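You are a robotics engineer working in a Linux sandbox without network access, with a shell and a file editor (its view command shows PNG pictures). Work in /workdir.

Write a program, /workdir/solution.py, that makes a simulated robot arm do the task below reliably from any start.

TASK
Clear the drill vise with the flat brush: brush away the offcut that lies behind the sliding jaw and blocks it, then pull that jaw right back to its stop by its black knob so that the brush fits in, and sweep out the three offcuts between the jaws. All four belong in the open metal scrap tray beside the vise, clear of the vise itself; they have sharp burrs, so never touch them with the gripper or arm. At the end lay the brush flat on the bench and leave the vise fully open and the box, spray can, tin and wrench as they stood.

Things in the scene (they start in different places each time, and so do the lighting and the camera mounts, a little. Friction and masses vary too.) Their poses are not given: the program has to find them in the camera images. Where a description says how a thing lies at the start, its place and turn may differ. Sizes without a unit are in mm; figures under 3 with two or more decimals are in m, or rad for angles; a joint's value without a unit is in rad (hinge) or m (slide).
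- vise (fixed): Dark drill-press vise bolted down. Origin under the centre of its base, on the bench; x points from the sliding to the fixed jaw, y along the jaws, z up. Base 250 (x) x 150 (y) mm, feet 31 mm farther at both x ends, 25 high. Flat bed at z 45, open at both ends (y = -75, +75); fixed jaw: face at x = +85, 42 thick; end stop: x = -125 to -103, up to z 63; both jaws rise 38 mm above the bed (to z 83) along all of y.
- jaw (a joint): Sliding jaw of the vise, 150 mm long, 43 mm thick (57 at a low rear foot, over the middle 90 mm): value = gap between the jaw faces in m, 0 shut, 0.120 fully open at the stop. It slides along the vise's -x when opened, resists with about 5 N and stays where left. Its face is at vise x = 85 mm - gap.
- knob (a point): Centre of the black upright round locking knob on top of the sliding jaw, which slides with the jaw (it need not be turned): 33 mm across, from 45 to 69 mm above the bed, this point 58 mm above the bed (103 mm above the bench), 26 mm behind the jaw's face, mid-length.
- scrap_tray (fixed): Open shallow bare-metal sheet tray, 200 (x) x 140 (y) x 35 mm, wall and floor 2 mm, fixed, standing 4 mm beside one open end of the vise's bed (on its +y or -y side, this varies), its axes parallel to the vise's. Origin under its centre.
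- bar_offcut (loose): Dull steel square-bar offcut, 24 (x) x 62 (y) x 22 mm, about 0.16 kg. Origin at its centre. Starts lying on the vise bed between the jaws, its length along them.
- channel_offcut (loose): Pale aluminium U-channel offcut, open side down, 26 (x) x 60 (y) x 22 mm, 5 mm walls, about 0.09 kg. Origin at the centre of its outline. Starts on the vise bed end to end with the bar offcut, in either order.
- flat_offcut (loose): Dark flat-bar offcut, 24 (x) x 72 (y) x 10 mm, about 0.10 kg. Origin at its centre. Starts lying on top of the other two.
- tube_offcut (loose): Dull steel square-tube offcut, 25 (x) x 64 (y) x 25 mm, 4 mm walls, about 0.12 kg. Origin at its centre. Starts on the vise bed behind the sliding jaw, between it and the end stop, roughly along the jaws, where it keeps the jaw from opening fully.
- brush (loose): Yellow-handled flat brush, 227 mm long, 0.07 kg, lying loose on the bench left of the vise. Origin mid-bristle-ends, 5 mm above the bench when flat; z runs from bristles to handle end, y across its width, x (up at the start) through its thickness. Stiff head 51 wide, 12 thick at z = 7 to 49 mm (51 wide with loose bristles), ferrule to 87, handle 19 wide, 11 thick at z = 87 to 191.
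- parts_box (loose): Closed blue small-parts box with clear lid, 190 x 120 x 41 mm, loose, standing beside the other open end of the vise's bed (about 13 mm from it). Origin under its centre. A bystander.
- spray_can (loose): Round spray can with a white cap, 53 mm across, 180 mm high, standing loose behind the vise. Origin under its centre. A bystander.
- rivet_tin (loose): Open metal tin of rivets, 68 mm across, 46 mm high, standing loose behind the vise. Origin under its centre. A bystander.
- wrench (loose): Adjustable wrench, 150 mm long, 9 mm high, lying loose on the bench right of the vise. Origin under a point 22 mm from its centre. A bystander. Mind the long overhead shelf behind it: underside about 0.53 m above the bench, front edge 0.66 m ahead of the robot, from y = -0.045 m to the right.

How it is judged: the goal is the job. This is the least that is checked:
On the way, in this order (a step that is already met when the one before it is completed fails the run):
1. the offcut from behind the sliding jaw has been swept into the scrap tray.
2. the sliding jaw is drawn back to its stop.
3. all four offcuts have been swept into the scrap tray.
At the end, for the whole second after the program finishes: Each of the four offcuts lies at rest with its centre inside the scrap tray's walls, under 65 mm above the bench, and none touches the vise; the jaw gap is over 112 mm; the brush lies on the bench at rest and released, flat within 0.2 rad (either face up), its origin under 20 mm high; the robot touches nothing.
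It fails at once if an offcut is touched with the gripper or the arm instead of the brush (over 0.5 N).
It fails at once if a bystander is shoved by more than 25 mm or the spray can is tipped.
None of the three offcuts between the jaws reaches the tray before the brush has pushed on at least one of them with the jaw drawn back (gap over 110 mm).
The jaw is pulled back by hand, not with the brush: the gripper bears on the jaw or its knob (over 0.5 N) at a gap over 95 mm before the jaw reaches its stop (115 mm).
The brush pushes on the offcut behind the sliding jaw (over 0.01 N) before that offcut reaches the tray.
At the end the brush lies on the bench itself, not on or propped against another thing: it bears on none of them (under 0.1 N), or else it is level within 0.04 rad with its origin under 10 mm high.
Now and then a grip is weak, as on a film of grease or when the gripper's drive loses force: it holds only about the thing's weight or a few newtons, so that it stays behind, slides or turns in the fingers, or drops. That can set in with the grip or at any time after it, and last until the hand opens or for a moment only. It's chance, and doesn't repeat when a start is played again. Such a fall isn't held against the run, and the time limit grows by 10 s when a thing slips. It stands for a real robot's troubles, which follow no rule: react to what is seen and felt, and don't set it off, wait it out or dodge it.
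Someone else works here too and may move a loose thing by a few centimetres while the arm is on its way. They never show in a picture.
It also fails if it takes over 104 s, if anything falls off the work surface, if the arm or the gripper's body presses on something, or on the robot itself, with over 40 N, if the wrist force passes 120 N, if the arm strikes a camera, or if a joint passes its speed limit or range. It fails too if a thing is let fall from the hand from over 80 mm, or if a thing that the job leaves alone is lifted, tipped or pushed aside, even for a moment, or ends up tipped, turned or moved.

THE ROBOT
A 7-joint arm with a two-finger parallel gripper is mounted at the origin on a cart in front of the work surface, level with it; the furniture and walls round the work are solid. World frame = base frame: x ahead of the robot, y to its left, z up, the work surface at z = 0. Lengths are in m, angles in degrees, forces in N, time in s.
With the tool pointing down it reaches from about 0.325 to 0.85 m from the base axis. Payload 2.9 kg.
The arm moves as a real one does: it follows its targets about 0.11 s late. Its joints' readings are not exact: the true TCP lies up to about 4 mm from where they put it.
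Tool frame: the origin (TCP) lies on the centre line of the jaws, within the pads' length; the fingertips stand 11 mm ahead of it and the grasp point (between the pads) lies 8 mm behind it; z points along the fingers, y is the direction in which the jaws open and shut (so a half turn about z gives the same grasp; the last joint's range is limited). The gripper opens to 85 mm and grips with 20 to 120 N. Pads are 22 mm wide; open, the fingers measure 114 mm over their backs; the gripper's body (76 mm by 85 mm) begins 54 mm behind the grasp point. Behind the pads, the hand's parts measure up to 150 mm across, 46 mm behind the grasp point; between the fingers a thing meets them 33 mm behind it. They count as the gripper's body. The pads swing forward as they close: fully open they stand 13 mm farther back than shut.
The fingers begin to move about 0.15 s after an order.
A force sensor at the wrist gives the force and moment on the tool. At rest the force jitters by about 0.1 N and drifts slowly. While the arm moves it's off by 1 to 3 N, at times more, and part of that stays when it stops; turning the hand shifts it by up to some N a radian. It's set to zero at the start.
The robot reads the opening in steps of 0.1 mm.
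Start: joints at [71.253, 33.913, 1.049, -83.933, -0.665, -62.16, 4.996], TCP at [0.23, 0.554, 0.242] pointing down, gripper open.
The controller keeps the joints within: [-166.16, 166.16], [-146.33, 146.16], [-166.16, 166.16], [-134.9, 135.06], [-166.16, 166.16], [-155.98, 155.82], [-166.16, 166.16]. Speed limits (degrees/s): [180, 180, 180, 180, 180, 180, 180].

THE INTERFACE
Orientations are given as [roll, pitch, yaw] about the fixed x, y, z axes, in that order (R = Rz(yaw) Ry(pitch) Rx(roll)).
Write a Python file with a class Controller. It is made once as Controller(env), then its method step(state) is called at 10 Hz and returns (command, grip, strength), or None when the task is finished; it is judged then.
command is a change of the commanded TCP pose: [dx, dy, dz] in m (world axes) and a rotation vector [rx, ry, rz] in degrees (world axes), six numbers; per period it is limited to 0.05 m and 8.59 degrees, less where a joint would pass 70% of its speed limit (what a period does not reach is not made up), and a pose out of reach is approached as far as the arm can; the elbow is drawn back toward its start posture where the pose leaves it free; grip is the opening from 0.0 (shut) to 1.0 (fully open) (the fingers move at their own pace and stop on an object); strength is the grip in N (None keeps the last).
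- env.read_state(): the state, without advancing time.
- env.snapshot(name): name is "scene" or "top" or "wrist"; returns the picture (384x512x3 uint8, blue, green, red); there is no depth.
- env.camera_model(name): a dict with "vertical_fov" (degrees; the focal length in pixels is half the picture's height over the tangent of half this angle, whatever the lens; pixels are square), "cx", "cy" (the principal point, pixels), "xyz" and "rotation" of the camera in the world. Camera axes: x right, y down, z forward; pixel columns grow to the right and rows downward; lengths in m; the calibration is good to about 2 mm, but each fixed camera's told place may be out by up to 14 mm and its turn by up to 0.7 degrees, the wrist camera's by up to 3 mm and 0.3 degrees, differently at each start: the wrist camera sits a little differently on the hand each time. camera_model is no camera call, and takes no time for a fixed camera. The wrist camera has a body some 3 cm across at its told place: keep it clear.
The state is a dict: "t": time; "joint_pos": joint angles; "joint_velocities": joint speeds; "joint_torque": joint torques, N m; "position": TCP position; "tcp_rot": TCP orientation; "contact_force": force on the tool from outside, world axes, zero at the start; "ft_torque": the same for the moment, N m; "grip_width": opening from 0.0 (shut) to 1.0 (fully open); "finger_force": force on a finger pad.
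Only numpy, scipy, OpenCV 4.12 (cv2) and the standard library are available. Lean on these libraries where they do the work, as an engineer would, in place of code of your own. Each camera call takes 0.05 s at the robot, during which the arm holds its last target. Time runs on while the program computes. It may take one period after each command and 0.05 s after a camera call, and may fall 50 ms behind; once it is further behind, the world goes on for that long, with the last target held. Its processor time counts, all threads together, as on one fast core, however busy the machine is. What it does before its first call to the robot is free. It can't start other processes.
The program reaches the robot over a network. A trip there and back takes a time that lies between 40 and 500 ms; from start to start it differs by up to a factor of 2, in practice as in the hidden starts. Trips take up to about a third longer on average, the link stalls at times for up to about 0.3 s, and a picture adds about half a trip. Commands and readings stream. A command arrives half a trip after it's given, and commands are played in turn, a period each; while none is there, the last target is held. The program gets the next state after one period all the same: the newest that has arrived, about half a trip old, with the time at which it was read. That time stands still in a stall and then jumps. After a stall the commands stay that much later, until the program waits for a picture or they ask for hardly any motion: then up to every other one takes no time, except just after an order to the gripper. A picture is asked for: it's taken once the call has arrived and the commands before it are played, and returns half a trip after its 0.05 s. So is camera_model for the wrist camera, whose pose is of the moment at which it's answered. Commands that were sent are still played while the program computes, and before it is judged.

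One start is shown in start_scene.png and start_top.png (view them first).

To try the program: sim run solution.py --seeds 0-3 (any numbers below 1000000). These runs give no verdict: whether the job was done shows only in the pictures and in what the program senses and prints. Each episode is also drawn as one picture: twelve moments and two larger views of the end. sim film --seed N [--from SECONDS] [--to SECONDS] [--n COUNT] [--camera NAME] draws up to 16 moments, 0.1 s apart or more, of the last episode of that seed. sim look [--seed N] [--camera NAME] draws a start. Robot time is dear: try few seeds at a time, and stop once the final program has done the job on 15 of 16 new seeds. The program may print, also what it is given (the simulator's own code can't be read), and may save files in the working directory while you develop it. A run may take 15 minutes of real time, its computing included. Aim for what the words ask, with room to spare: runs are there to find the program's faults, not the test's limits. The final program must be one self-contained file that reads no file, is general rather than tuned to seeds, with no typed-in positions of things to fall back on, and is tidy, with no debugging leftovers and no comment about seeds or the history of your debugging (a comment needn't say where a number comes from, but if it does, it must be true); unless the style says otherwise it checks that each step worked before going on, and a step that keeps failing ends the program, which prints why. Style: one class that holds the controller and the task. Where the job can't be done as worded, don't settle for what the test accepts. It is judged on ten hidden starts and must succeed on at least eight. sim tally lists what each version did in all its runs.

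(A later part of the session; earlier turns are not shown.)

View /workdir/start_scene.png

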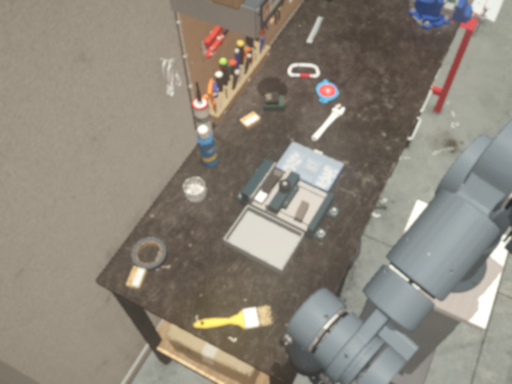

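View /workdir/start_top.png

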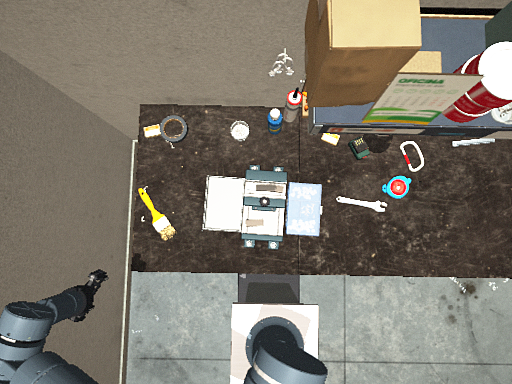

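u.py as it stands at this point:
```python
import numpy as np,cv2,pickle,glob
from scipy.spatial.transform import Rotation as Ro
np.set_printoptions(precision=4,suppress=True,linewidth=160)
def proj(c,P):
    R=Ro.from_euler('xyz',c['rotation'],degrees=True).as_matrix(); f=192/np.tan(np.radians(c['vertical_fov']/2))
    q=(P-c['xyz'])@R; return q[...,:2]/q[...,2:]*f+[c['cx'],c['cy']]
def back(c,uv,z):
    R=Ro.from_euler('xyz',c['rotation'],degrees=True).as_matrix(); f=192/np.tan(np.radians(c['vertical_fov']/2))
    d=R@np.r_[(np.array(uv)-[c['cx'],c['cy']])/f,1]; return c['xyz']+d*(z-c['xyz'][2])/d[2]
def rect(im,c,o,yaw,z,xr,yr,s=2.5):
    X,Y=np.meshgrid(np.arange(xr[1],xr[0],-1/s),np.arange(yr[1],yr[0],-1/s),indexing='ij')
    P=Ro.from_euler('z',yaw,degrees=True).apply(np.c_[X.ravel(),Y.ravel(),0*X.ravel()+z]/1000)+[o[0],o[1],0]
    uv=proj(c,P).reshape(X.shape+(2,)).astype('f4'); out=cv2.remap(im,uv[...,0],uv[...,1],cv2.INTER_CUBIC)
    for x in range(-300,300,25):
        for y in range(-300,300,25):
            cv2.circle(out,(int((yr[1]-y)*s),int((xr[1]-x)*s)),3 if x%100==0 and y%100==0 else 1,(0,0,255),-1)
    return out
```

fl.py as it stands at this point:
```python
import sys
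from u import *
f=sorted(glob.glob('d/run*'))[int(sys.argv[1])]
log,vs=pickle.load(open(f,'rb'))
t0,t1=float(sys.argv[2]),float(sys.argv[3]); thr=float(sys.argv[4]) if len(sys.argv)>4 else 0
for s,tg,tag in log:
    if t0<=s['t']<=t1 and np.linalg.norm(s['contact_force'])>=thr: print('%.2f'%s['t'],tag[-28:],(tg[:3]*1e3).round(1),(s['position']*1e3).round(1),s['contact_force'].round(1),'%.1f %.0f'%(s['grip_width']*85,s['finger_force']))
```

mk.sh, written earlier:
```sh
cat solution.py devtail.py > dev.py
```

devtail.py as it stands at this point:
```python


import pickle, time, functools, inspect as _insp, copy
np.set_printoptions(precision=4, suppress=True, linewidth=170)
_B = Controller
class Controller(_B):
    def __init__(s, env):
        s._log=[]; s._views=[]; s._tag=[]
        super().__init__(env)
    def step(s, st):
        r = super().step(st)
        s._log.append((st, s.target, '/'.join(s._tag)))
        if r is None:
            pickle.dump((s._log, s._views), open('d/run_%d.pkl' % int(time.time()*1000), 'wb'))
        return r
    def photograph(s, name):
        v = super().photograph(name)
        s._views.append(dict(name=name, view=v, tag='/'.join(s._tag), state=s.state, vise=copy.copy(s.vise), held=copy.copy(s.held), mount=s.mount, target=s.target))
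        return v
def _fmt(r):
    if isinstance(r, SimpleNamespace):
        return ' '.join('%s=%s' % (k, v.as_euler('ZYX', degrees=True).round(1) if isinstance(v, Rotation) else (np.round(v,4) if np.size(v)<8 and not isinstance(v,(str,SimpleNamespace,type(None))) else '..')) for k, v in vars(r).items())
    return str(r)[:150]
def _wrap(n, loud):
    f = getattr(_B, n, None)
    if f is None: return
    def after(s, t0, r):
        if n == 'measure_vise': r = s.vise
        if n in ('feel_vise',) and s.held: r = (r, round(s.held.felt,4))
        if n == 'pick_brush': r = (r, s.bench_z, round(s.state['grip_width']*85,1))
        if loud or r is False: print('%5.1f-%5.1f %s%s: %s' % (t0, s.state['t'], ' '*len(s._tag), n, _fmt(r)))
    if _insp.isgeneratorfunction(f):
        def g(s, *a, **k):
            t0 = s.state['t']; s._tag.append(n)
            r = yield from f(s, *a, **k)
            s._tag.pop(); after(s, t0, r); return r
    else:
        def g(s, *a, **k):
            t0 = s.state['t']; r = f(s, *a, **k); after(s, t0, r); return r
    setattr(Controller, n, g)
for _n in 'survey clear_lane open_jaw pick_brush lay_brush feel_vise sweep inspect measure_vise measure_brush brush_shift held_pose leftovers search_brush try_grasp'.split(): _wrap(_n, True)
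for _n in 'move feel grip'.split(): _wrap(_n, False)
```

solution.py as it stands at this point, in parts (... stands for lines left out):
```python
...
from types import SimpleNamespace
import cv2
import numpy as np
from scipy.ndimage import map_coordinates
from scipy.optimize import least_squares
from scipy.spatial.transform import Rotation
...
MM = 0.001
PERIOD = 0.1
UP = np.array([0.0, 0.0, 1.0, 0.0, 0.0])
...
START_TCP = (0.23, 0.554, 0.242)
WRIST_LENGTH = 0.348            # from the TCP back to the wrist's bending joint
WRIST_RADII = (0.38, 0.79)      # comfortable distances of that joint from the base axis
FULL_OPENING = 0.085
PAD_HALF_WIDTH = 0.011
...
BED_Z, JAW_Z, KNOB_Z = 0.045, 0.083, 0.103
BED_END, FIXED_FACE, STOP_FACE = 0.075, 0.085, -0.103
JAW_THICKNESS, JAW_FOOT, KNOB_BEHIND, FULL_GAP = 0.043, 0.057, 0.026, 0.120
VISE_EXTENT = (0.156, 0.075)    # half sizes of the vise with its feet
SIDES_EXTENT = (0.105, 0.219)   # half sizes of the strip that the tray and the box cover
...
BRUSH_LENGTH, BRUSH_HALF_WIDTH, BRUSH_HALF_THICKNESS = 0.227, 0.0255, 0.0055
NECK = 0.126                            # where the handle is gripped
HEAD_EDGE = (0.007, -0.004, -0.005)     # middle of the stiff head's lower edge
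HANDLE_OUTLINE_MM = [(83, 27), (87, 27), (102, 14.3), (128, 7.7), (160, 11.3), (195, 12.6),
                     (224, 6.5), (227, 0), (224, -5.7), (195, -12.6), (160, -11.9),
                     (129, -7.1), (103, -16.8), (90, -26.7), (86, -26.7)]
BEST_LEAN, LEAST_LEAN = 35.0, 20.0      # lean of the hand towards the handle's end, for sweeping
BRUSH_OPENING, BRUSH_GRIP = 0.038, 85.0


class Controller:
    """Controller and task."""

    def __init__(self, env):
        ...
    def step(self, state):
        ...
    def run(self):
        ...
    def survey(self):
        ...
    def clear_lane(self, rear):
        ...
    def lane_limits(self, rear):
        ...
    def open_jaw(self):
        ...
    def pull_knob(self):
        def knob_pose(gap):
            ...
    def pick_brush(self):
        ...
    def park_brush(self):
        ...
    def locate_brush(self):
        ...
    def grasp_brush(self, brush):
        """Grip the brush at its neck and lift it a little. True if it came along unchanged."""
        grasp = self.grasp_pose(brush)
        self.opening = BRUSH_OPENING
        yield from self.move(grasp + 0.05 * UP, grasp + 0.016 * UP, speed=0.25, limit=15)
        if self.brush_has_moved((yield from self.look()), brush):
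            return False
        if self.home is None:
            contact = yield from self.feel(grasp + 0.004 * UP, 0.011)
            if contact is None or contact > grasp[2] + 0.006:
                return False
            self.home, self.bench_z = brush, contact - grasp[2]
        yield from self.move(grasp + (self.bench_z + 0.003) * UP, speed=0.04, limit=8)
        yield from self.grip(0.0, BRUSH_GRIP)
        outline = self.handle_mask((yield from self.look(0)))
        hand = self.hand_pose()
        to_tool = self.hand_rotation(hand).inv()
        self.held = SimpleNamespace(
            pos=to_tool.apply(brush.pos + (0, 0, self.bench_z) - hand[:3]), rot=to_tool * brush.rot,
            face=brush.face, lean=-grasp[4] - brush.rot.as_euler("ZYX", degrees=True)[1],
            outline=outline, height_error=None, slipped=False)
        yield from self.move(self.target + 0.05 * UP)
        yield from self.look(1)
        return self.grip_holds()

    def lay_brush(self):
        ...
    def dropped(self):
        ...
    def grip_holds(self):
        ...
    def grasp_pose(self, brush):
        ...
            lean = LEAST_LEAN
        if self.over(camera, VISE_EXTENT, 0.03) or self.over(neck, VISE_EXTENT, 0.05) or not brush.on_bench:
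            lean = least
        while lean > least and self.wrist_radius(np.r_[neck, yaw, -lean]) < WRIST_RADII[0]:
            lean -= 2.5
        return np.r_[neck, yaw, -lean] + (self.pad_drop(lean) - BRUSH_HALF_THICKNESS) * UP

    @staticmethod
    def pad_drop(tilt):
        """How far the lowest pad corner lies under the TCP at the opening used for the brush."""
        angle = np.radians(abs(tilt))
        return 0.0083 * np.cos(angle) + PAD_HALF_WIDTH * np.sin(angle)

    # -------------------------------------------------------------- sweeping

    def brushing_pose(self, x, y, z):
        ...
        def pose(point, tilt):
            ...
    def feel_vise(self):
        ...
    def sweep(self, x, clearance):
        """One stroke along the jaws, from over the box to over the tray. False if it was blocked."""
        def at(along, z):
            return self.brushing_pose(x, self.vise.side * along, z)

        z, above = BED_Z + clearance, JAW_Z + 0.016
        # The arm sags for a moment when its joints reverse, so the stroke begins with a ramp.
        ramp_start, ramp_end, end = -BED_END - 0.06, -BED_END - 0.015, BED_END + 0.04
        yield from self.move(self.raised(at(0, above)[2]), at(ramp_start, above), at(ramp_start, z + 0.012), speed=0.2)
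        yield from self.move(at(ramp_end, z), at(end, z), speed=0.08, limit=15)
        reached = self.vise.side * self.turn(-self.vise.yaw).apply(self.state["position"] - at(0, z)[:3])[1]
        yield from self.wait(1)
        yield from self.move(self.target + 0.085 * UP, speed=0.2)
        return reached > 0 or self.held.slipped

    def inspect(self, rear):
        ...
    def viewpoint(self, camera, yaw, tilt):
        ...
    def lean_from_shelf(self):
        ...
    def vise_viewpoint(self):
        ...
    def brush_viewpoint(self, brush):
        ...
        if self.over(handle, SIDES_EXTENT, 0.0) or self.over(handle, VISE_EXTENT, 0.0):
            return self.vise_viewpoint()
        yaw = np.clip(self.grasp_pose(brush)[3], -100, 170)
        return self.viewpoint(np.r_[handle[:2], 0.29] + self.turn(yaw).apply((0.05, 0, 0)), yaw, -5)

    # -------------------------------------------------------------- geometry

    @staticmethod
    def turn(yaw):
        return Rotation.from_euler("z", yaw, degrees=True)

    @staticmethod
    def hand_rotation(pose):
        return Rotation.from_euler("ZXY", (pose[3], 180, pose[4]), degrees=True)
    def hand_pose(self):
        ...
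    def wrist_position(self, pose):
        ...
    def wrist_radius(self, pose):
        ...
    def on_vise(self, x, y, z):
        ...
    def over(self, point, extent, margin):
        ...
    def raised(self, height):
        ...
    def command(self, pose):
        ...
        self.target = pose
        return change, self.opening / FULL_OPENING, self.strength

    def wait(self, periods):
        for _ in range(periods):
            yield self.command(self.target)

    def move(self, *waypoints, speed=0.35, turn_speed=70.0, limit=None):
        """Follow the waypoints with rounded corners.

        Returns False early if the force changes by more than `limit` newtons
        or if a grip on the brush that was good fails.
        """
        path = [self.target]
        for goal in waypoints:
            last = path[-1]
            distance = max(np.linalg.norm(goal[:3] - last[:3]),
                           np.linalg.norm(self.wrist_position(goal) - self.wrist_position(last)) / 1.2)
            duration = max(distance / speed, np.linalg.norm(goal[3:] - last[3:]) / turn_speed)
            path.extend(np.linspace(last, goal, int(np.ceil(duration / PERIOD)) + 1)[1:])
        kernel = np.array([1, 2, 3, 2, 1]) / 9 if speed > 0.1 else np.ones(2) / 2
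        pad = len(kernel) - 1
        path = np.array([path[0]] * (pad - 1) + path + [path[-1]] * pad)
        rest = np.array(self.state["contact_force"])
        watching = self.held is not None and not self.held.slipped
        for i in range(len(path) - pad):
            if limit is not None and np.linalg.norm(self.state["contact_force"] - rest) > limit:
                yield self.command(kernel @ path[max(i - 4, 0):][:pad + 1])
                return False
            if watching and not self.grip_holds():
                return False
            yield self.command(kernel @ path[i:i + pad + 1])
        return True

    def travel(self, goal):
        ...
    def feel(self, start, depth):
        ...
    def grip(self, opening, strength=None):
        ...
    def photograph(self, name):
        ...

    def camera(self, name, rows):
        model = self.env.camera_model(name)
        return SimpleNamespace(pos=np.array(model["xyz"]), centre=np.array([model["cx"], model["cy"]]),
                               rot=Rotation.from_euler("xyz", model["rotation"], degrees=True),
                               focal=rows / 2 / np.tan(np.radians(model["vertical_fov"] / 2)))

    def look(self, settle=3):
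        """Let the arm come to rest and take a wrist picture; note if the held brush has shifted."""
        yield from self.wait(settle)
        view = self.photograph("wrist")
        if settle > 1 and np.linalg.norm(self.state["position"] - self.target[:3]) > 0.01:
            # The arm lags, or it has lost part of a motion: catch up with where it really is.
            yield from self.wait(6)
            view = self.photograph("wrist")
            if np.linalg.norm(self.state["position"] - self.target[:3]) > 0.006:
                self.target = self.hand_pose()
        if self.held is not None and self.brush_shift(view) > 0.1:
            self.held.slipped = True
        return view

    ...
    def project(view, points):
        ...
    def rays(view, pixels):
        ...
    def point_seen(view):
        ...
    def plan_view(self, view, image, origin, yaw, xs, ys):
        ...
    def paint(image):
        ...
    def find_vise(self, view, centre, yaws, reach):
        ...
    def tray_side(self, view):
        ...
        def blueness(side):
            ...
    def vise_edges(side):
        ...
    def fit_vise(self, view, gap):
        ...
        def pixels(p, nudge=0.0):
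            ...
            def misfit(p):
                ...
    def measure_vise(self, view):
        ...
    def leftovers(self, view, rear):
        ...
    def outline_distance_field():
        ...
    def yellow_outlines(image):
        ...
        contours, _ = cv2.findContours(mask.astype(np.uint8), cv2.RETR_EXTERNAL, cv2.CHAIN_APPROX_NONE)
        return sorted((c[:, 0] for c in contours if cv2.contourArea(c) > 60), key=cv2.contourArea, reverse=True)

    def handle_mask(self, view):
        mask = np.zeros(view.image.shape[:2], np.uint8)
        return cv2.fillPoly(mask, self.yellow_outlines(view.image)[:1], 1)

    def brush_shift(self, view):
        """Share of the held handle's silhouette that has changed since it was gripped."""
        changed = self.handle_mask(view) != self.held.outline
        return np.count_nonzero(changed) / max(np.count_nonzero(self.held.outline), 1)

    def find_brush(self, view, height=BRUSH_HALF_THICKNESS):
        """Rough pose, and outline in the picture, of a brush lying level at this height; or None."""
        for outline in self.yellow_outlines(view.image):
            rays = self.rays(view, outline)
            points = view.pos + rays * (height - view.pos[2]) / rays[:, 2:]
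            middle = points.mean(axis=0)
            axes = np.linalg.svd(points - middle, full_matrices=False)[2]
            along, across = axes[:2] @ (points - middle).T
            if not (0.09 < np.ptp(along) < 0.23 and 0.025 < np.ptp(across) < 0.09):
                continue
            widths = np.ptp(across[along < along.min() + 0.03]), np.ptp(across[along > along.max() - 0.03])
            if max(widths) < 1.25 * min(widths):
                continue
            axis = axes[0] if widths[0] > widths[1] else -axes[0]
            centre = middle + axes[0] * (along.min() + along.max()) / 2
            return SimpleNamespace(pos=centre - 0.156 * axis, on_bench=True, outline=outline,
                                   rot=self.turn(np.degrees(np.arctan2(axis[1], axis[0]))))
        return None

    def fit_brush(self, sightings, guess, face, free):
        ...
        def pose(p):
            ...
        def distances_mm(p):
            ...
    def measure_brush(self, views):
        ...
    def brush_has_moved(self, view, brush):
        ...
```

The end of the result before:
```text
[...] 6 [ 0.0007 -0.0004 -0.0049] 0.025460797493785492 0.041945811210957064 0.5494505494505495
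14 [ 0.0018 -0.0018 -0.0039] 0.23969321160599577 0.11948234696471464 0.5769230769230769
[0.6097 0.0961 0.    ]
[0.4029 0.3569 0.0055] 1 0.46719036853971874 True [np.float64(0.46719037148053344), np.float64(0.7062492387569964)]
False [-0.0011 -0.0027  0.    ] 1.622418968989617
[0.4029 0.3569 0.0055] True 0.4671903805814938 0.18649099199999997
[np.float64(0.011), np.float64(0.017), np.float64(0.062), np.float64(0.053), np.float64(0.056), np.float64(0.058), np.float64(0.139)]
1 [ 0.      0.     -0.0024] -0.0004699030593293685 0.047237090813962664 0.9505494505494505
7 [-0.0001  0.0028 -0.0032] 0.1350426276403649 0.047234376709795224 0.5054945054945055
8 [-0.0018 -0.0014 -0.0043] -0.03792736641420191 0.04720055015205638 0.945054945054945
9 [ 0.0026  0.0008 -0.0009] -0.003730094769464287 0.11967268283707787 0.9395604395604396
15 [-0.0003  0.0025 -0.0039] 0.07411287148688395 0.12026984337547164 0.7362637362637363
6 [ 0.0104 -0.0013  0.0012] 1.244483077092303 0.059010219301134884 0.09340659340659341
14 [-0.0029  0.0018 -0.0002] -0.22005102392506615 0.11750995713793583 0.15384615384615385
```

```bash
cd /workdir; cat > t3.py <<'E'
from u import *
import solution as S, sys
C=S.Controller(None);rows=[]
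for k in sys.argv[1:]:
    log,vs=pickle.load(open(sorted(glob.glob('d/run*'))[int(k)],'rb'));r=[]
    for a,b in((4,6),(4,7),(12,14),(12,15)):
        im=vs[b]['view'].image.copy();m0=C.handle_mask(vs[a]['view']);m1=C.handle_mask(vs[b]['view'])
        im[m0>m1]=(255,0,0);im[m1>m0]=(0,0,255);r.append(cv2.resize(im[:340,180:350],None,fx=2.5,fy=2.5))
    rows.append(np.hstack(r))
cv2.imwrite('m.png',np.vstack(rows))
E
python3 t3.py -2 -1;  python3 fl.py -2 29.2 30.3;python3 fl.py -2 35 36.1
```

View /workdir/m.png

```text
29.23 open_jaw/move [494.7 108.9 248.6] [479.2 184.2 245.2] [-2.3  0.7 -1.1] 85.0 0
29.33 open_jaw/move [495.2 105.9 249. ] [483.9 155.7 249.2] [-1.6 -1.4  0.1] 85.0 0
29.43 open_jaw [495.2 105.9 249. ] [487.1 135.1 252.3] [-1.2 -0.2  0.5] 85.0 0
29.52 open_jaw [495.2 105.9 249. ] [489.4 119.3 254.6] [-1.1 -1.2 -0.5] 85.0 0
29.62 open_jaw [495.2 105.9 249. ] [491.8 112.1 255.3] [-0.7 -0.8  0.5] 85.0 0
29.73 open_jaw/move [497.5 106.5 246. ] [493.8 109.5 254.1] [-1.1 -0.2 -0.5] 85.0 0
30.09 open_jaw/move [504.6 108.4 237.2] [495.3 106.6 250.3] [-1.1 -0.  -0. ] 85.0 0
30.20 open_jaw/move [518.6 112.1 219.5] [495.8 106.3 249.4] [-1.3 -0.   0.3] 85.0 0
30.30 open_jaw/move [537.3 117.1 196. ] [496.8 106.  246. ] [-1.2  0.4  0.8] 78.3 0
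35.09 open_jaw/move [494.2 105.8 246.5] [494.9 109.6 185.6] [-0.1 -0.8  0.6] 85.0 0
35.19 open_jaw/move [493.8 105.6 249.2] [494.2 108.9 213.3] [-0.9 -0.9  0.1] 85.0 0
35.30 open_jaw [493.8 105.6 249.2] [492.4 107.7 234.9] [-0.8 -0.3  0.8] 85.0 0
35.39 open_jaw [493.8 105.6 249.2] [491.4 106.7 245.1] [-1.   0.3  0.5] 85.0 0
35.49 open_jaw [493.8 105.6 249.2] [491.9 106.1 248.9] [-1.  -0.3  0.8] 85.0 0
35.60 clear_lane/pick_brush/move [493.2 109.1 248.4] [492.4 105.7 249.5] [-1.1 -0.3  0.3] 85.0 0
35.91 clear_lane/pick_brush/move [491.4 119.7 245.7] [493.7 105.4 250.5] [-1.2 -0.1  0.2] 85.0 0
36.02 clear_lane/pick_brush/move [487.7 140.9 240.3] [493.9 105.3 250.7] [-1.2 -0.1 -0. ] 85.0 0
```

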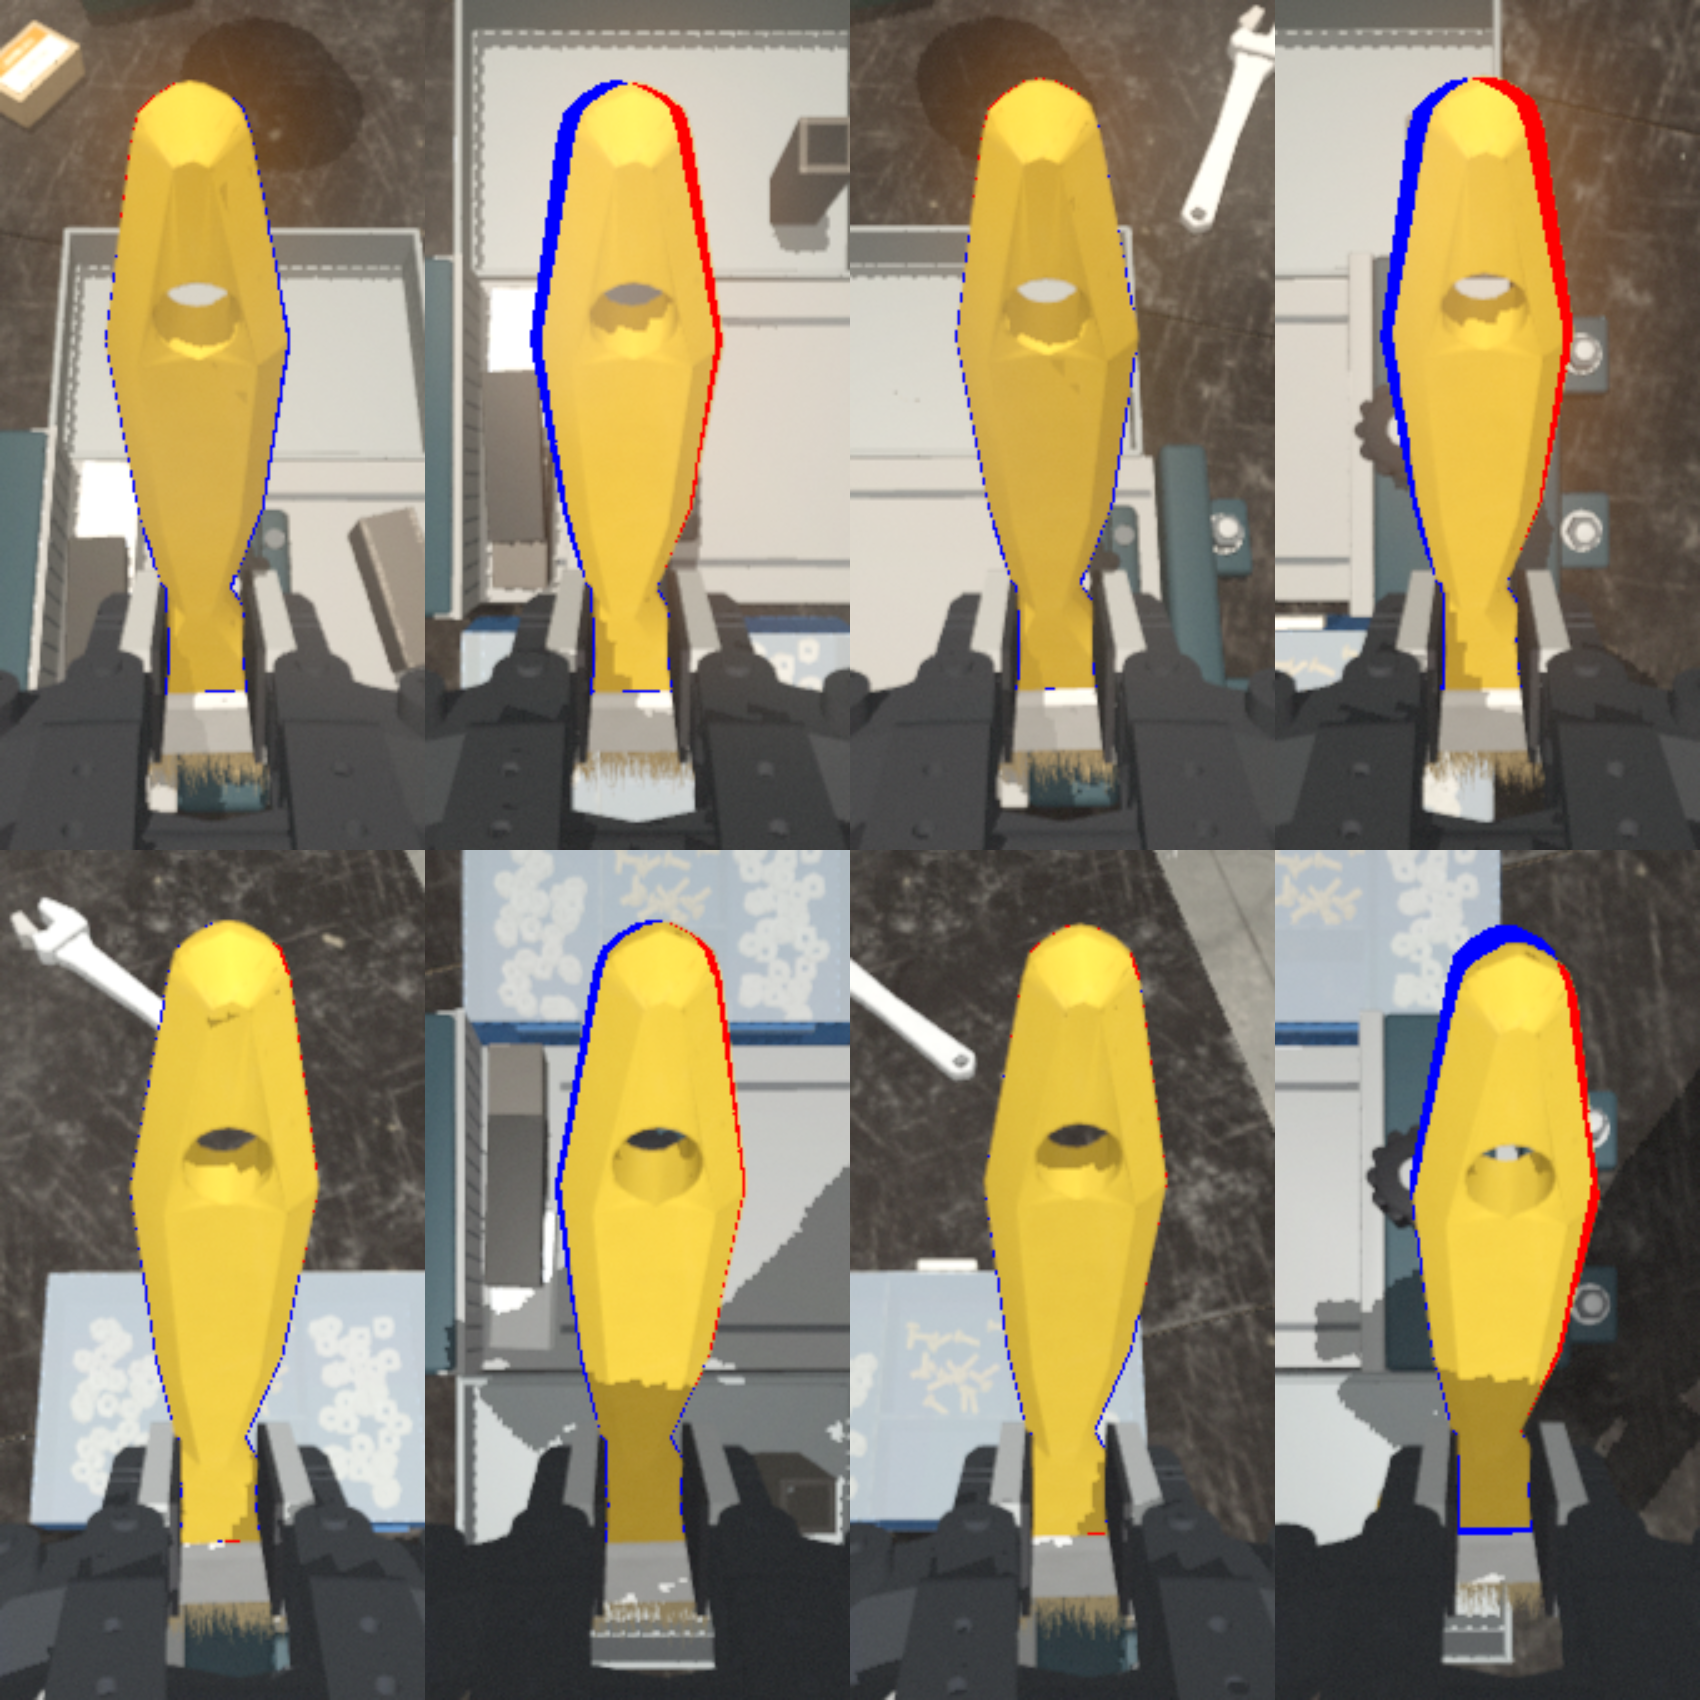

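```bash
cd /workdir; python3 fl.py -1 55.4 57.2; python3 - <<'E'
s=open('solution.py').read()
def rep(a,b):
    global s
    assert s.count(a)==1,a
    s=s.replace(a,b)
rep("0.038, 85.0","0.038, 115.0")
rep("outline = self.handle_mask((yield from self.look(0)))","marks = self.handle_marks((yield from self.look(at_rest=False)))")
rep("outline=outline, height_error","marks=marks, height_error")
rep("yield from self.look(1)","yield from self.look(at_rest=False)")
a=s.index("    def look(self");b=s.index("    @staticmethod\n    def project")
s=s[:a]+'''    def look(self, at_rest=True):
        """Take a wrist picture, and note if it shows that the held brush has shifted."""
        if at_rest:
            yield from self.settle()
        view = self.photograph("wrist")
        if self.held is not None and np.any(abs(self.handle_marks(view) - self.held.marks) > SLIP_PIXELS):
            self.held.slipped = True
        return view

'''+s[b:]
rep('''    def move(self, *waypoints''','''    def settle(self):
        """Wait until the arm has all but stopped; if it stays off its target, go on from where it is."""
        for _ in range(15):
            yield self.command(self.target)
            error = np.linalg.norm(self.state["position"] - self.target[:3])
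            if error < 0.006 and np.abs(self.state["joint_velocities"]).max() < 3.0:
                return
        if error > 0.006:
            self.target = self.hand_pose()

    def move(self, *waypoints''')
a=s.index("    def brush_shift(self");b=s.index("    def find_brush")
s=s[:a]+'''    def handle_marks(self, view):
        """Pixel rows of the held handle's end and of its ferrule, and the column of its end."""
        rows, cols = np.nonzero(self.handle_mask(view))
        if rows.size == 0:
            return np.full(3, -1000.0)
        return np.array([rows[0], rows[-1], cols[rows < rows[0] + 30].mean()])

'''+s[b:]
rep("BRUSH_OPENING, BRUSH_GRIP = 0.038, 115.0\n","BRUSH_OPENING, BRUSH_GRIP = 0.038, 115.0\nSLIP_PIXELS = (14, 6, 20)               # change in the handle's marks that counts as a slip\n")
open('solution.py','w').write(s)
s=open('devtail.py').read()
s=s.replace("brush_shift held_pose leftovers search_brush try_grasp","handle_marks leftovers grasp_brush brush_has_moved park_brush pull_knob").replace("if n == 'measure_vise': r = s.vise\n        ","").replace("round(s.held.felt,4)","s.held.height_error")
s=s.replace("'d/run_%d.pkl' % int(time.time()*1000)","'d/run_%d_%03d.pkl' % (int(time.time()), int(s.vise.origin[0]*1000) if s.vise else 0)")
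open('devtail.py','w').write(s)
E
mkdir -p old; mv d/run* old/
cat > lat.py <<'E'
_C=Controller
class Controller(_C):
    def sweep(s,x,c):
        r=yield from super().sweep(x,c)
        if x>0:
            yield from s.move(s.brushing_pose(.045,0,.13),s.brushing_pose(.045,0,.06),speed=.15); yield from s.wait(6)
            p0=s.brushing_pose(0,0,.06);f0=s.state['contact_force'];e=s.turn(s.vise.yaw).apply((1,0,0))
            for i in range(45):
                yield s.command(s.brushing_pose(.045+i*.0007,0,.06))
                if (s.state['contact_force']-f0)@e<-1.8: print('LATERAL contact at model edge x =',((s.state['position']-p0[:3])@e+.0255)*1000);break
            yield from s.move(s.brushing_pose(.045,0,.06),s.brushing_pose(.045,0,.13),speed=.1)
        return r
E
sh mk.sh; cat dev.py lat.py > dev2.py; sim run dev2.py --seeds 24,57,17,11
```

```text
55.49 clear_lane/sweep/move [582.4 103.9 162.3] [573.9  69.3 162.4] [-0.5 -3.4  0.8] 15.5 83
55.60 clear_lane/sweep/move [584.3 111.5 162.3] [575.9  77.6 162.3] [-0.2 -3.3  0.2] 15.5 83
55.71 clear_lane/sweep/move [586.2 119.1 162.3] [577.8  85.9 162.2] [-0.3 -3.3 -0.2] 15.5 83
55.79 clear_lane/sweep/move [588.1 126.7 162.3] [579.2  92.4 162.1] [-0.7 -2.7 -0.1] 15.5 83
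55.90 clear_lane/sweep/move [589.9 134.3 162.3] [581.  100.8 161.9] [ 0.  -2.5  0.3] 15.5 83
56.01 clear_lane/sweep/move [591.8 141.9 162.3] [582.7 109.2 161.7] [-0.3 -3.   0.5] 15.5 83
56.10 clear_lane/sweep/move [592.7 145.7 162.3] [584.2 116.3 161.6] [-0.4 -3.   0.2] 15.5 83
56.21 clear_lane/sweep/move [592.7 145.7 164.2] [586.9 124.  162. ] [-0.5 -3.1 -0.1] 15.5 83
56.31 clear_lane/sweep/move [592.7 145.7 169.8] [588.9 131.5 162.2] [-0.1 -2.6 -0.7] 15.5 83
56.40 clear_lane/sweep/move [592.7 145.7 181.2] [590.9 138.1 162.5] [ 0.  -2.8  1.1] 15.5 83
56.49 clear_lane/sweep/move [592.7 145.7 196.3] [592.3 143.8 162.3] [-0.3 -3.4  3.2] 15.5 83
56.60 clear_lane/sweep/move [592.7 145.7 213.3] [592.7 146.1 162.5] [-0.  -2.4  0.5] 15.5 83
56.71 clear_lane/sweep/move [592.7 145.7 228.4] [591.4 145.4 163.7] [-0.  -2.9  0.6] 15.5 83
56.77 clear_lane/sweep/move [592.7 145.7 239.7] [590.1 145.  165.3] [-0.  -3.2 -0.7] 15.5 83
56.89 clear_lane/sweep/move [592.7 145.7 245.4] [590.4 145.7 181.3] [-0.6 -2.5 -0.3] 15.5 83
56.98 clear_lane/sweep/move [592.7 145.7 247.3] [592.1 146.7 200. ] [-0.9 -2.5  0.6] 15.5 83
57.08 clear_lane/inspect/move [589.6 146.5 246.8] [593.1 147.8 219.8] [-1.1 -2.3  0.1] 15.5 83
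57.19 clear_lane/inspect/move [580.3 149.  245.3] [593.  148.7 235.5] [-0.5 -2.5  0.5] 15.5 83
seed 24: stopped at 7.15 s: the program stopped with an error, or used up its computing time (7.15 s, 0.23 s of it while the program computed)
  peaks (forces smoothed over 0.04 s; joint_speed as a share of its limit): {'wrist_N': 1.91, 'joint_speed': 0.46}; upsets: ['brush was moved 35 mm at 4.9 s']
  printed:
    Traceback (most recent call last):
    numpy._core._exceptions._UFuncOutputCastingError: Cannot cast ufunc 'multiply' output from dtype('float64') to dtype('bool') with casting rule 'same_kind'
    
    During handling of the above exception, another exception occurred:
    
    Traceback (most recent call last):
      File "/workdir/dev2.py", line 746, in step
        r = super().step(st)
      File "/workdir/dev2.py", line 73, in step
        return next(self.program, None)
      File "/workdir/dev2.py", line 81, in run
        yield from self.clear_lane(rear=True)
      File "/workdir/dev2.py", line 769, in g
        r = yield from f(s, *a, **k)
            ^^^^^^^^^^^^^^^^^^^^^^^^
      File "/workdir/dev2.py", line 109, in clear_lane
        yield from self.pick_brush()
      File "/workdir/dev2.py", line 769, in g
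        r = yield from f(s, *a, **k)
            ^^^^^^^^^^^^^^^^^^^^^^^^
      File "/workdir/dev2.py", line 162, in pick_brush
        brush = yield from self.locate_brush()
                ^^^^^^^^^^^^^^^^^^^^^^^^^^^^^^
      File "/workdir/dev2.py", line 190, in locate_brush
        self.brush = self.measure_brush(views)
                     ~~~~~~~~~~~~~~~~~~^^^^^^^
      File "/workdir/dev2.py", line 773, in g
        t0 = s.state['t']; r = f(s, *a, **k); after(s, t0, r); return r
                                              ~~~~~^^^^^^^^^^
      File "/workdir/dev2.py", line 765, in after
        if loud or r is False: print('%5.1f-%5.1f %s%s: %s' % (t0, s.state['t'], ' '*len(s._tag), n, _fmt(r)))
                                                                                                     ~~~~^^^
      File "/workdir/dev2.py", line 757, in _fmt
        return ' '.join('%s=%s' % (k, v.as_euler('ZYX', degrees=True).round(1) if isinstance(v, Rotation) else (np.round(v,4) if np.size(v)<8 and not isinstance(v,(str,SimpleNamespace,type(None))) else '..')) for k, v in vars(r).items())
               ~~~~~~~~^^^^^^^^^^^^^^^^^^^^^^^^^^^^^^^^^^^^^^^^^^^^^^^^^^^^^^^^^^^^^^^^^^^^^^^^^^^^^^^^^^^^^^^^^^^^^^^^^^^^^^^^^^^^^^^^^^^^^^^^^^^^^^^^^^^^^^^^^^^^^^^^^^^^^^^^^^^^^^^^^^^^^^^^^^^^^^^^^^^^^^^^^^^^^^^^^^^^^^^^^^^^^^^^^^^^^^
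      File "/workdir/dev2.py", line 757, in <genexpr>
        return ' '.join('%s=%s' % (k, v.as_euler('ZYX', degrees=True).round(1) if isinstance(v, Rotation) else (np.round(v,4) if np.size(v)<8 and not isinstance(v,(str,SimpleNamespace,type(None))) else '..')) for k, v in vars(r).items())
                                                                                                                ~~~~~~~~^^^^^
    numpy._core._exceptions._UFuncOutputCastingError: Cannot cast ufunc 'multiply' output from dtype('float64') to dtype('bool') with casting rule 'same_kind'
      3.4-  3.4  measure_vise: origin=[0.6311 0.0529 0.    ] yaw=0.2089 gap=0.0449 side=1
      0.0-  3.4 survey: None
seed 57: stopped at 6.23 s: the program stopped with an error, or used up its computing time (6.23 s, 0.25 s of it while the program computed)
  peaks (forces smoothed over 0.04 s; joint_speed as a share of its limit): {'wrist_N': 1.85, 'joint_speed': 0.42}
  printed:
    Traceback (most recent call last):
    numpy._core._exceptions._UFuncOutputCastingError: Cannot cast ufunc 'multiply' output from dtype('float64') to dtype('bool') with casting rule 'same_kind'
    
    During handling of the above exception, another exception occurred:
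    
    Traceback (most recent call last):
      File "/workdir/dev2.py", line 746, in step
        r = super().step(st)
      File "/workdir/dev2.py", line 73, in step
        return next(self.program, None)
      File "/workdir/dev2.py", line 81, in run
        yield from self.clear_lane(rear=True)
      File "/workdir/dev2.py", line 769, in g
        r = yield from f(s, *a, **k)
            ^^^^^^^^^^^^^^^^^^^^^^^^
      File "/workdir/dev2.py", line 109, in clear_lane
        yield from self.pick_brush()
      File "/workdir/dev2.py", line 769, in g
        r = yield from f(s, *a, **k)
            ^^^^^^^^^^^^^^^^^^^^^^^^
      File "/workdir/dev2.py", line 162, in pick_brush
        brush = yield from self.locate_brush()
                ^^^^^^^^^^^^^^^^^^^^^^^^^^^^^^
      File "/workdir/dev2.py", line 190, in locate_brush
        self.brush = self.measure_brush(views)
                     ~~~~~~~~~~~~~~~~~~^^^^^^^
      File "/workdir/dev2.py", line 773, in g
        t0 = s.state['t']; r = f(s, *a, **k); after(s, t0, r); return r
                                              ~~~~~^^^^^^^^^^
      File "/workdir/dev2.py", line 765, in after
        if loud or r is False: print('%5.1f-%5.1f %s%s: %s' % (t0, s.state['t'], ' '*len(s._tag), n, _fmt(r)))
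                                                                                                     ~~~~^^^
      File "/workdir/dev2.py", line 757, in _fmt
        return ' '.join('%s=%s' % (k, v.as_euler('ZYX', degrees=True).round(1) if isinstance(v, Rotation) else (np.round(v,4) if np.size(v)<8 and not isinstance(v,(str,SimpleNamespace,type(None))) else '..')) for k, v in vars(r).items())
               ~~~~~~~~^^^^^^^^^^^^^^^^^^^^^^^^^^^^^^^^^^^^^^^^^^^^^^^^^^^^^^^^^^^^^^^^^^^^^^^^^^^^^^^^^^^^^^^^^^^^^^^^^^^^^^^^^^^^^^^^^^^^^^^^^^^^^^^^^^^^^^^^^^^^^^^^^^^^^^^^^^^^^^^^^^^^^^^^^^^^^^^^^^^^^^^^^^^^^^^^^^^^^^^^^^^^^^^^^^^^^^
      File "/workdir/dev2.py", line 757, in <genexpr>
        return ' '.join('%s=%s' % (k, v.as_euler('ZYX', degrees=True).round(1) if isinstance(v, Rotation) else (np.round(v,4) if np.size(v)<8 and not isinstance(v,(str,SimpleNamespace,type(None))) else '..')) for k, v in vars(r).items())
                                                                                                                ~~~~~~~~^^^^^
    numpy._core._exceptions._UFuncOutputCastingError: Cannot cast ufunc 'multiply' output from dtype('float64') to dtype('bool') with casting rule 'same_kind'
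      3.4-  3.4  measure_vise: origin=[0.608  0.1179 0.    ] yaw=-4.7655 gap=0.0433 side=-1
      0.0-  3.4 survey: None
seed 17: stopped at 7.51 s: the program stopped with an error, or used up its computing time (7.51 s, 0.27 s of it while the program computed)
  peaks (forces smoothed over 0.04 s; joint_speed as a share of its limit): {'wrist_N': 1.96, 'joint_speed': 0.42}
  printed:
    Traceback (most recent call last):
    numpy._core._exceptions._UFuncOutputCastingError: Cannot cast ufunc 'multiply' output from dtype('float64') to dtype('bool') with casting rule 'same_kind'
    
    During handling of the above exception, another exception occurred:
    
    Traceback (most recent call last):
      File "/workdir/dev2.py", line 746, in step
        r = super().step(st)
      File "/workdir/dev2.py", line 73, in step
        return next(self.program, None)
      File "/workdir/dev2.py", line 81, in run
        yield from self.clear_lane(rear=True)
      File "/workdir/dev2.py", line 769, in g
        r = yield from f(s, *a, **k)
            ^^^^^^^^^^^^^^^^^^^^^^^^
      File "/workdir/dev2.py", line 109, in clear_lane
        yield from self.pick_brush()
      File "/workdir/dev2.py", line 769, in g
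        r = yield from f(s, *a, **k)
            ^^^^^^^^^^^^^^^^^^^^^^^^
      File "/workdir/dev2.py", line 162, in pick_brush
        brush = yield from self.locate_brush()
                ^^^^^^^^^^^^^^^^^^^^^^^^^^^^^^
      File "/workdir/dev2.py", line 190, in locate_brush
        self.brush = self.measure_brush(views)
                     ~~~~~~~~~~~~~~~~~~^^^^^^^
      File "/workdir/dev2.py", line 773, in g
        t0 = s.state['t']; r = f(s, *a, **k); after(s, t0, r); return r
                                              ~~~~~^^^^^^^^^^
      File "/workdir/dev2.py", line 765, in after
        if loud or r is False: print('%5.1f-%5.1f %s%s: %s' % (t0, s.state['t'], ' '*len(s._tag), n, _fmt(r)))
                                                                                                     ~~~~^^^
      File "/workdir/dev2.py", line 757, in _fmt
        return ' '.join('%s=%s' % (k, v.as_euler('ZYX', degrees=True).round(1) if isinstance(v, Rotation) else (np.round(v,4) if np.size(v)<8 and not isinstance(v,(str,SimpleNamespace,type(None))) else '..')) for k, v in vars(r).items())
               ~~~~~~~~^^^^^^^^^^^^^^^^^^^^^^^^^^^^^^^^^^^^^^^^^^^^^^^^^^^^^^^^^^^^^^^^^^^^^^^^^^^^^^^^^^^^^^^^^^^^^^^^^^^^^^^^^^^^^^^^^^^^^^^^^^^^^^^^^^^^^^^^^^^^^^^^^^^^^^^^^^^^^^^^^^^^^^^^^^^^^^^^^^^^^^^^^^^^^^^^^^^^^^^^^^^^^^^^^^^^^^
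      File "/workdir/dev2.py", line 757, in <genexpr>
        return ' '.join('%s=%s' % (k, v.as_euler('ZYX', degrees=True).round(1) if isinstance(v, Rotation) else (np.round(v,4) if np.size(v)<8 and not isinstance(v,(str,SimpleNamespace,type(None))) else '..')) for k, v in vars(r).items())
                                                                                                                ~~~~~~~~^^^^^
    numpy._core._exceptions._UFuncOutputCastingError: Cannot cast ufunc 'multiply' output from dtype('float64') to dtype('bool') with casting rule 'same_kind'
      3.7-  3.7  measure_vise: origin=[0.5773 0.1083 0.    ] yaw=-3.9108 gap=0.041 side=-1
      0.0-  3.7 survey: None
seed 11: stopped at 6.28 s: the program stopped with an error, or used up its computing time (6.28 s, 0.31 s of it while the program computed)
  peaks (forces smoothed over 0.04 s; joint_speed as a share of its limit): {'wrist_N': 1.91, 'joint_speed': 0.21}
  printed:
    Traceback (most recent call last):
    numpy._core._exceptions._UFuncOutputCastingError: Cannot cast ufunc 'multiply' output from dtype('float64') to dtype('bool') with casting rule 'same_kind'
    
    During handling of the above exception, another exception occurred:
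    
    Traceback (most recent call last):
      File "/workdir/dev2.py", line 746, in step
        r = super().step(st)
      File "/workdir/dev2.py", line 73, in step
        return next(self.program, None)
      File "/workdir/dev2.py", line 81, in run
        yield from self.clear_lane(rear=True)
      File "/workdir/dev2.py", line 769, in g
        r = yield from f(s, *a, **k)
            ^^^^^^^^^^^^^^^^^^^^^^^^
      File "/workdir/dev2.py", line 109, in clear_lane
        yield from self.pick_brush()
      File "/workdir/dev2.py", line 769, in g
        r = yield from f(s, *a, **k)
            ^^^^^^^^^^^^^^^^^^^^^^^^
      File "/workdir/dev2.py", line 162, in pick_brush
        brush = yield from self.locate_brush()
                ^^^^^^^^^^^^^^^^^^^^^^^^^^^^^^
      File "/workdir/dev2.py", line 190, in locate_brush
        self.brush = self.measure_brush(views)
                     ~~~~~~~~~~~~~~~~~~^^^^^^^
      File "/workdir/dev2.py", line 773, in g
        t0 = s.state['t']; r = f(s, *a, **k); after(s, t0, r); return r
                                              ~~~~~^^^^^^^^^^
      File "/workdir/dev2.py", line 765, in after
        if loud or r is False: print('%5.1f-%5.1f %s%s: %s' % (t0, s.state['t'], ' '*len(s._tag), n, _fmt(r)))
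                                                                                                     ~~~~^^^
      File "/workdir/dev2.py", line 757, in _fmt
        return ' '.join('%s=%s' % (k, v.as_euler('ZYX', degrees=True).round(1) if isinstance(v, Rotation) else (np.round(v,4) if np.size(v)<8 and not isinstance(v,(str,SimpleNamespace,type(None))) else '..')) for k, v in vars(r).items())
               ~~~~~~~~^^^^^^^^^^^^^^^^^^^^^^^^^^^^^^^^^^^^^^^^^^^^^^^^^^^^^^^^^^^^^^^^^^^^^^^^^^^^^^^^^^^^^^^^^^^^^^^^^^^^^^^^^^^^^^^^^^^^^^^^^^^^^^^^^^^^^^^^^^^^^^^^^^^^^^^^^^^^^^^^^^^^^^^^^^^^^^^^^^^^^^^^^^^^^^^^^^^^^^^^^^^^^^^^^^^^^^
      File "/workdir/dev2.py", line 757, in <genexpr>
        return ' '.join('%s=%s' % (k, v.as_euler('ZYX', degrees=True).round(1) if isinstance(v, Rotation) else (np.round(v,4) if np.size(v)<8 and not isinstance(v,(str,SimpleNamespace,type(None))) else '..')) for k, v in vars(r).items())
                                                                                                                ~~~~~~~~^^^^^
    numpy._core._exceptions._UFuncOutputCastingError: Cannot cast ufunc 'multiply' output from dtype('float64') to dtype('bool') with casting rule 'same_kind'
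      4.1-  4.1  measure_vise: origin=[0.5552 0.0973 0.    ] yaw=-13.7192 gap=0.0404 side=1
      0.0-  4.1 survey: None
seed 11 drawn, picture: /workdir/pics/film_9_11.png
seed 17 drawn, picture: /workdir/pics/film_9_17.png
seed 24 drawn, picture: /workdir/pics/film_9_24.png
seed 57 drawn, picture: /workdir/pics/film_9_57.png
4 run
```

```bash
cd /workdir; sed -i 's/(np.round(v,4) if/(np.round(np.asarray(v,float),4) if/' devtail.py; sed -i 's/-BED_END - 0.015, BED_END + 0.04/-BED_END - 0.015, BED_END + 0.035/' solution.py; sh mk.sh; cat dev.py lat.py > dev2.py; sim run dev2.py --seeds 24,57 | cut -c1-220 | head -150
```

```text
seed 24: ran (99.3 s, 0.25 s of it while the program computed)
  peaks (forces smoothed over 0.04 s; joint_speed as a share of its limit): {'wrist_N': 43.63, 'joint_speed': 0.66}; upsets: ['brush was moved 35 mm at 4.8 s']
  printed:
      3.3-  3.3  measure_vise: origin=[0.6325 0.0533 0.    ] yaw=0.0898 gap=0.0453 side=1.0
      0.0-  3.3 survey: None
      7.0-  7.0   measure_brush: on_bench=1.0 pos=[0.4762 0.4201 0.0055] rot=[-98.9   0.    0. ] face=1.0 misfit=0.6775
      9.0-  9.0    brush_has_moved: False
     11.8- 11.8    handle_marks: [ 33.     266.     249.3584]
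     12.6- 12.6    handle_marks: [ 34.     266.     249.9702]
      7.0- 12.6   grasp_brush: True
      3.3- 12.6  pick_brush: (None, np.float64(-0.0006267301860783531), 13.4)
     15.1- 15.1   handle_marks: [ 34.    266.    249.754]
     12.6- 16.4  feel_vise: (True, np.float64(0.003708770076683937))
     16.4- 21.9  sweep: True
     23.5- 23.5   handle_marks: [ 35.     265.     256.2516]
     23.5- 23.5   leftovers: []
     21.9- 23.5  inspect: []
      3.3- 23.5 clear_lane: None
     23.5- 26.8  lay_brush: None
     29.4- 29.4  measure_brush: on_bench=1.0 pos=[0.4808 0.4223 0.0055] rot=[-99.1   0.    0. ] face=1.0 misfit=0.558
     23.5- 29.4 park_brush: None
     33.1- 33.1  measure_vise: origin=[0.6315 0.0537 0.    ] yaw=0.0951 gap=0.0448 side=1.0
     33.1- 37.6  pull_knob: None
     39.0- 39.0  measure_vise: origin=[0.6324 0.0531 0.    ] yaw=0.1755 gap=0.1196 side=1.0
     29.4- 39.0 open_jaw: None
     42.6- 42.6   measure_brush: on_bench=1.0 pos=[0.4808 0.4222 0.0055] rot=[-99.1   0.    0. ] face=1.0 misfit=0.5523
     44.6- 44.6    brush_has_moved: False
     46.0- 46.0    handle_marks: [ 31.     269.     255.1445]
     46.8- 46.8    handle_marks: [ 32.     269.     255.2792]
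     42.6- 46.8   grasp_brush: True
     39.0- 46.8  pick_brush: (None, np.float64(-0.0006267301860783531), 14.4)
     49.2- 49.2   handle_marks: [ 32.     268.     255.1193]
     46.8- 51.3  feel_vise: (True, np.float64(0.0008745412221156934))
     56.0- 56.0   move: False
     51.3- 56.0  sweep: True
     64.2- 68.6  lay_brush: None
     71.0- 71.0   measure_brush: None
     78.9- 78.9   measure_brush: on_bench=0.0 pos=[0.8078 0.1252 0.0055] rot=[-79.6   0.    0. ] face=1.0 misfit=1.7895
     80.2- 80.2   measure_brush: None
     87.7- 87.7   measure_brush: on_bench=0.0 pos=[0.8043 0.1242 0.0055] rot=[-78.5   0.    0. ] face=-1.0 misfit=1.7034
     89.0- 89.0   measure_brush: None
     96.6- 96.6   measure_brush: on_bench=0.0 pos=[0.8046 0.1243 0.0055] rot=[-78.6   0.    0. ] face=-1.0 misfit=1.7457
     98.0- 98.0   measure_brush: None
    Stopped: the brush cannot be measured.
seed 57: ran (69.68 s, 0.33 s of it while the program computed)
  peaks (forces smoothed over 0.04 s; joint_speed as a share of its limit): {'wrist_N': 59.53, 'joint_speed': 0.48}
  printed:
      3.3-  3.3  measure_vise: origin=[0.6079 0.1178 0.    ] yaw=-4.7569 gap=0.0432 side=-1.0
      0.0-  3.3 survey: None
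      6.2-  6.2   measure_brush: on_bench=1.0 pos=[0.45   0.4453 0.0055] rot=[-130.9    0.     0. ] face=1.0 misfit=0.378
      9.1-  9.1    brush_has_moved: False
     11.8- 11.8    handle_marks: [  7.     282.     262.4181]
     12.6- 12.6    handle_marks: [  7.     282.     262.5249]
      6.2- 12.6   grasp_brush: True
      3.3- 12.6  pick_brush: (None, np.float64(0.000973363512034555), 13.2)
     15.0- 15.0   handle_marks: [  8.     281.     262.9321]
     12.6- 16.8  feel_vise: (True, np.float64(-0.0008794035335414341))
     16.8- 22.3  sweep: True
     24.0- 24.0   handle_marks: [  8.     280.     268.1533]
     24.0- 24.0   leftovers: []
     22.3- 24.0  inspect: []
      3.3- 24.0 clear_lane: None
     24.0- 27.7  lay_brush: None
     29.3- 29.3  measure_brush: on_bench=1.0 pos=[0.4545 0.444  0.0055] rot=[-132.    0.    0.] face=1.0 misfit=0.4086
     24.0- 29.3 park_brush: None
     33.0- 33.0  measure_vise: origin=[0.6096 0.1188 0.    ] yaw=-4.6855 gap=0.0429 side=-1.0
     33.0- 37.6  pull_knob: None
     39.0- 39.0  measure_vise: origin=[0.6102 0.1183 0.    ] yaw=-4.7297 gap=0.1199 side=-1.0
     29.3- 39.0 open_jaw: None
     42.0- 42.0   measure_brush: on_bench=1.0 pos=[0.4556 0.4427 0.0055] rot=[-132.2    0.     0. ] face=1.0 misfit=0.3886
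     45.0- 45.0    brush_has_moved: False
     46.3- 46.3    handle_marks: [ 15.     289.     263.6913]
     47.1- 47.1    handle_marks: [ 15.     289.     263.9173]
     42.0- 47.1   grasp_brush: True
     39.0- 47.1  pick_brush: (None, np.float64(0.000973363512034555), 14.7)
     49.8- 49.8   handle_marks: [ 15.     288.     264.0837]
     47.1- 51.6  feel_vise: (True, np.float64(-0.0002608593449781593))
     51.6- 57.2  sweep: True
    LATERAL contact at model edge x = 79.04112379711282
     63.5- 63.5   handle_marks: [ 15.     289.     267.6287]
     63.5- 63.5   leftovers: []
     62.1- 63.5  inspect: []
     39.0- 63.5 clear_lane: None
     63.5- 66.8  lay_brush: None
     68.2- 68.2  measure_brush: on_bench=1.0 pos=[0.4526 0.4435 0.0055] rot=[-132.    0.    0.] face=1.0 misfit=0.4079
     63.5- 68.2 park_brush: None
    Done: the bed is clear, the vise is open and the brush lies on the bench.
seed 24 drawn, picture: /workdir/pics/film_11_24.png
seed 57 drawn, picture: /workdir/pics/film_11_57.png
2 run
```

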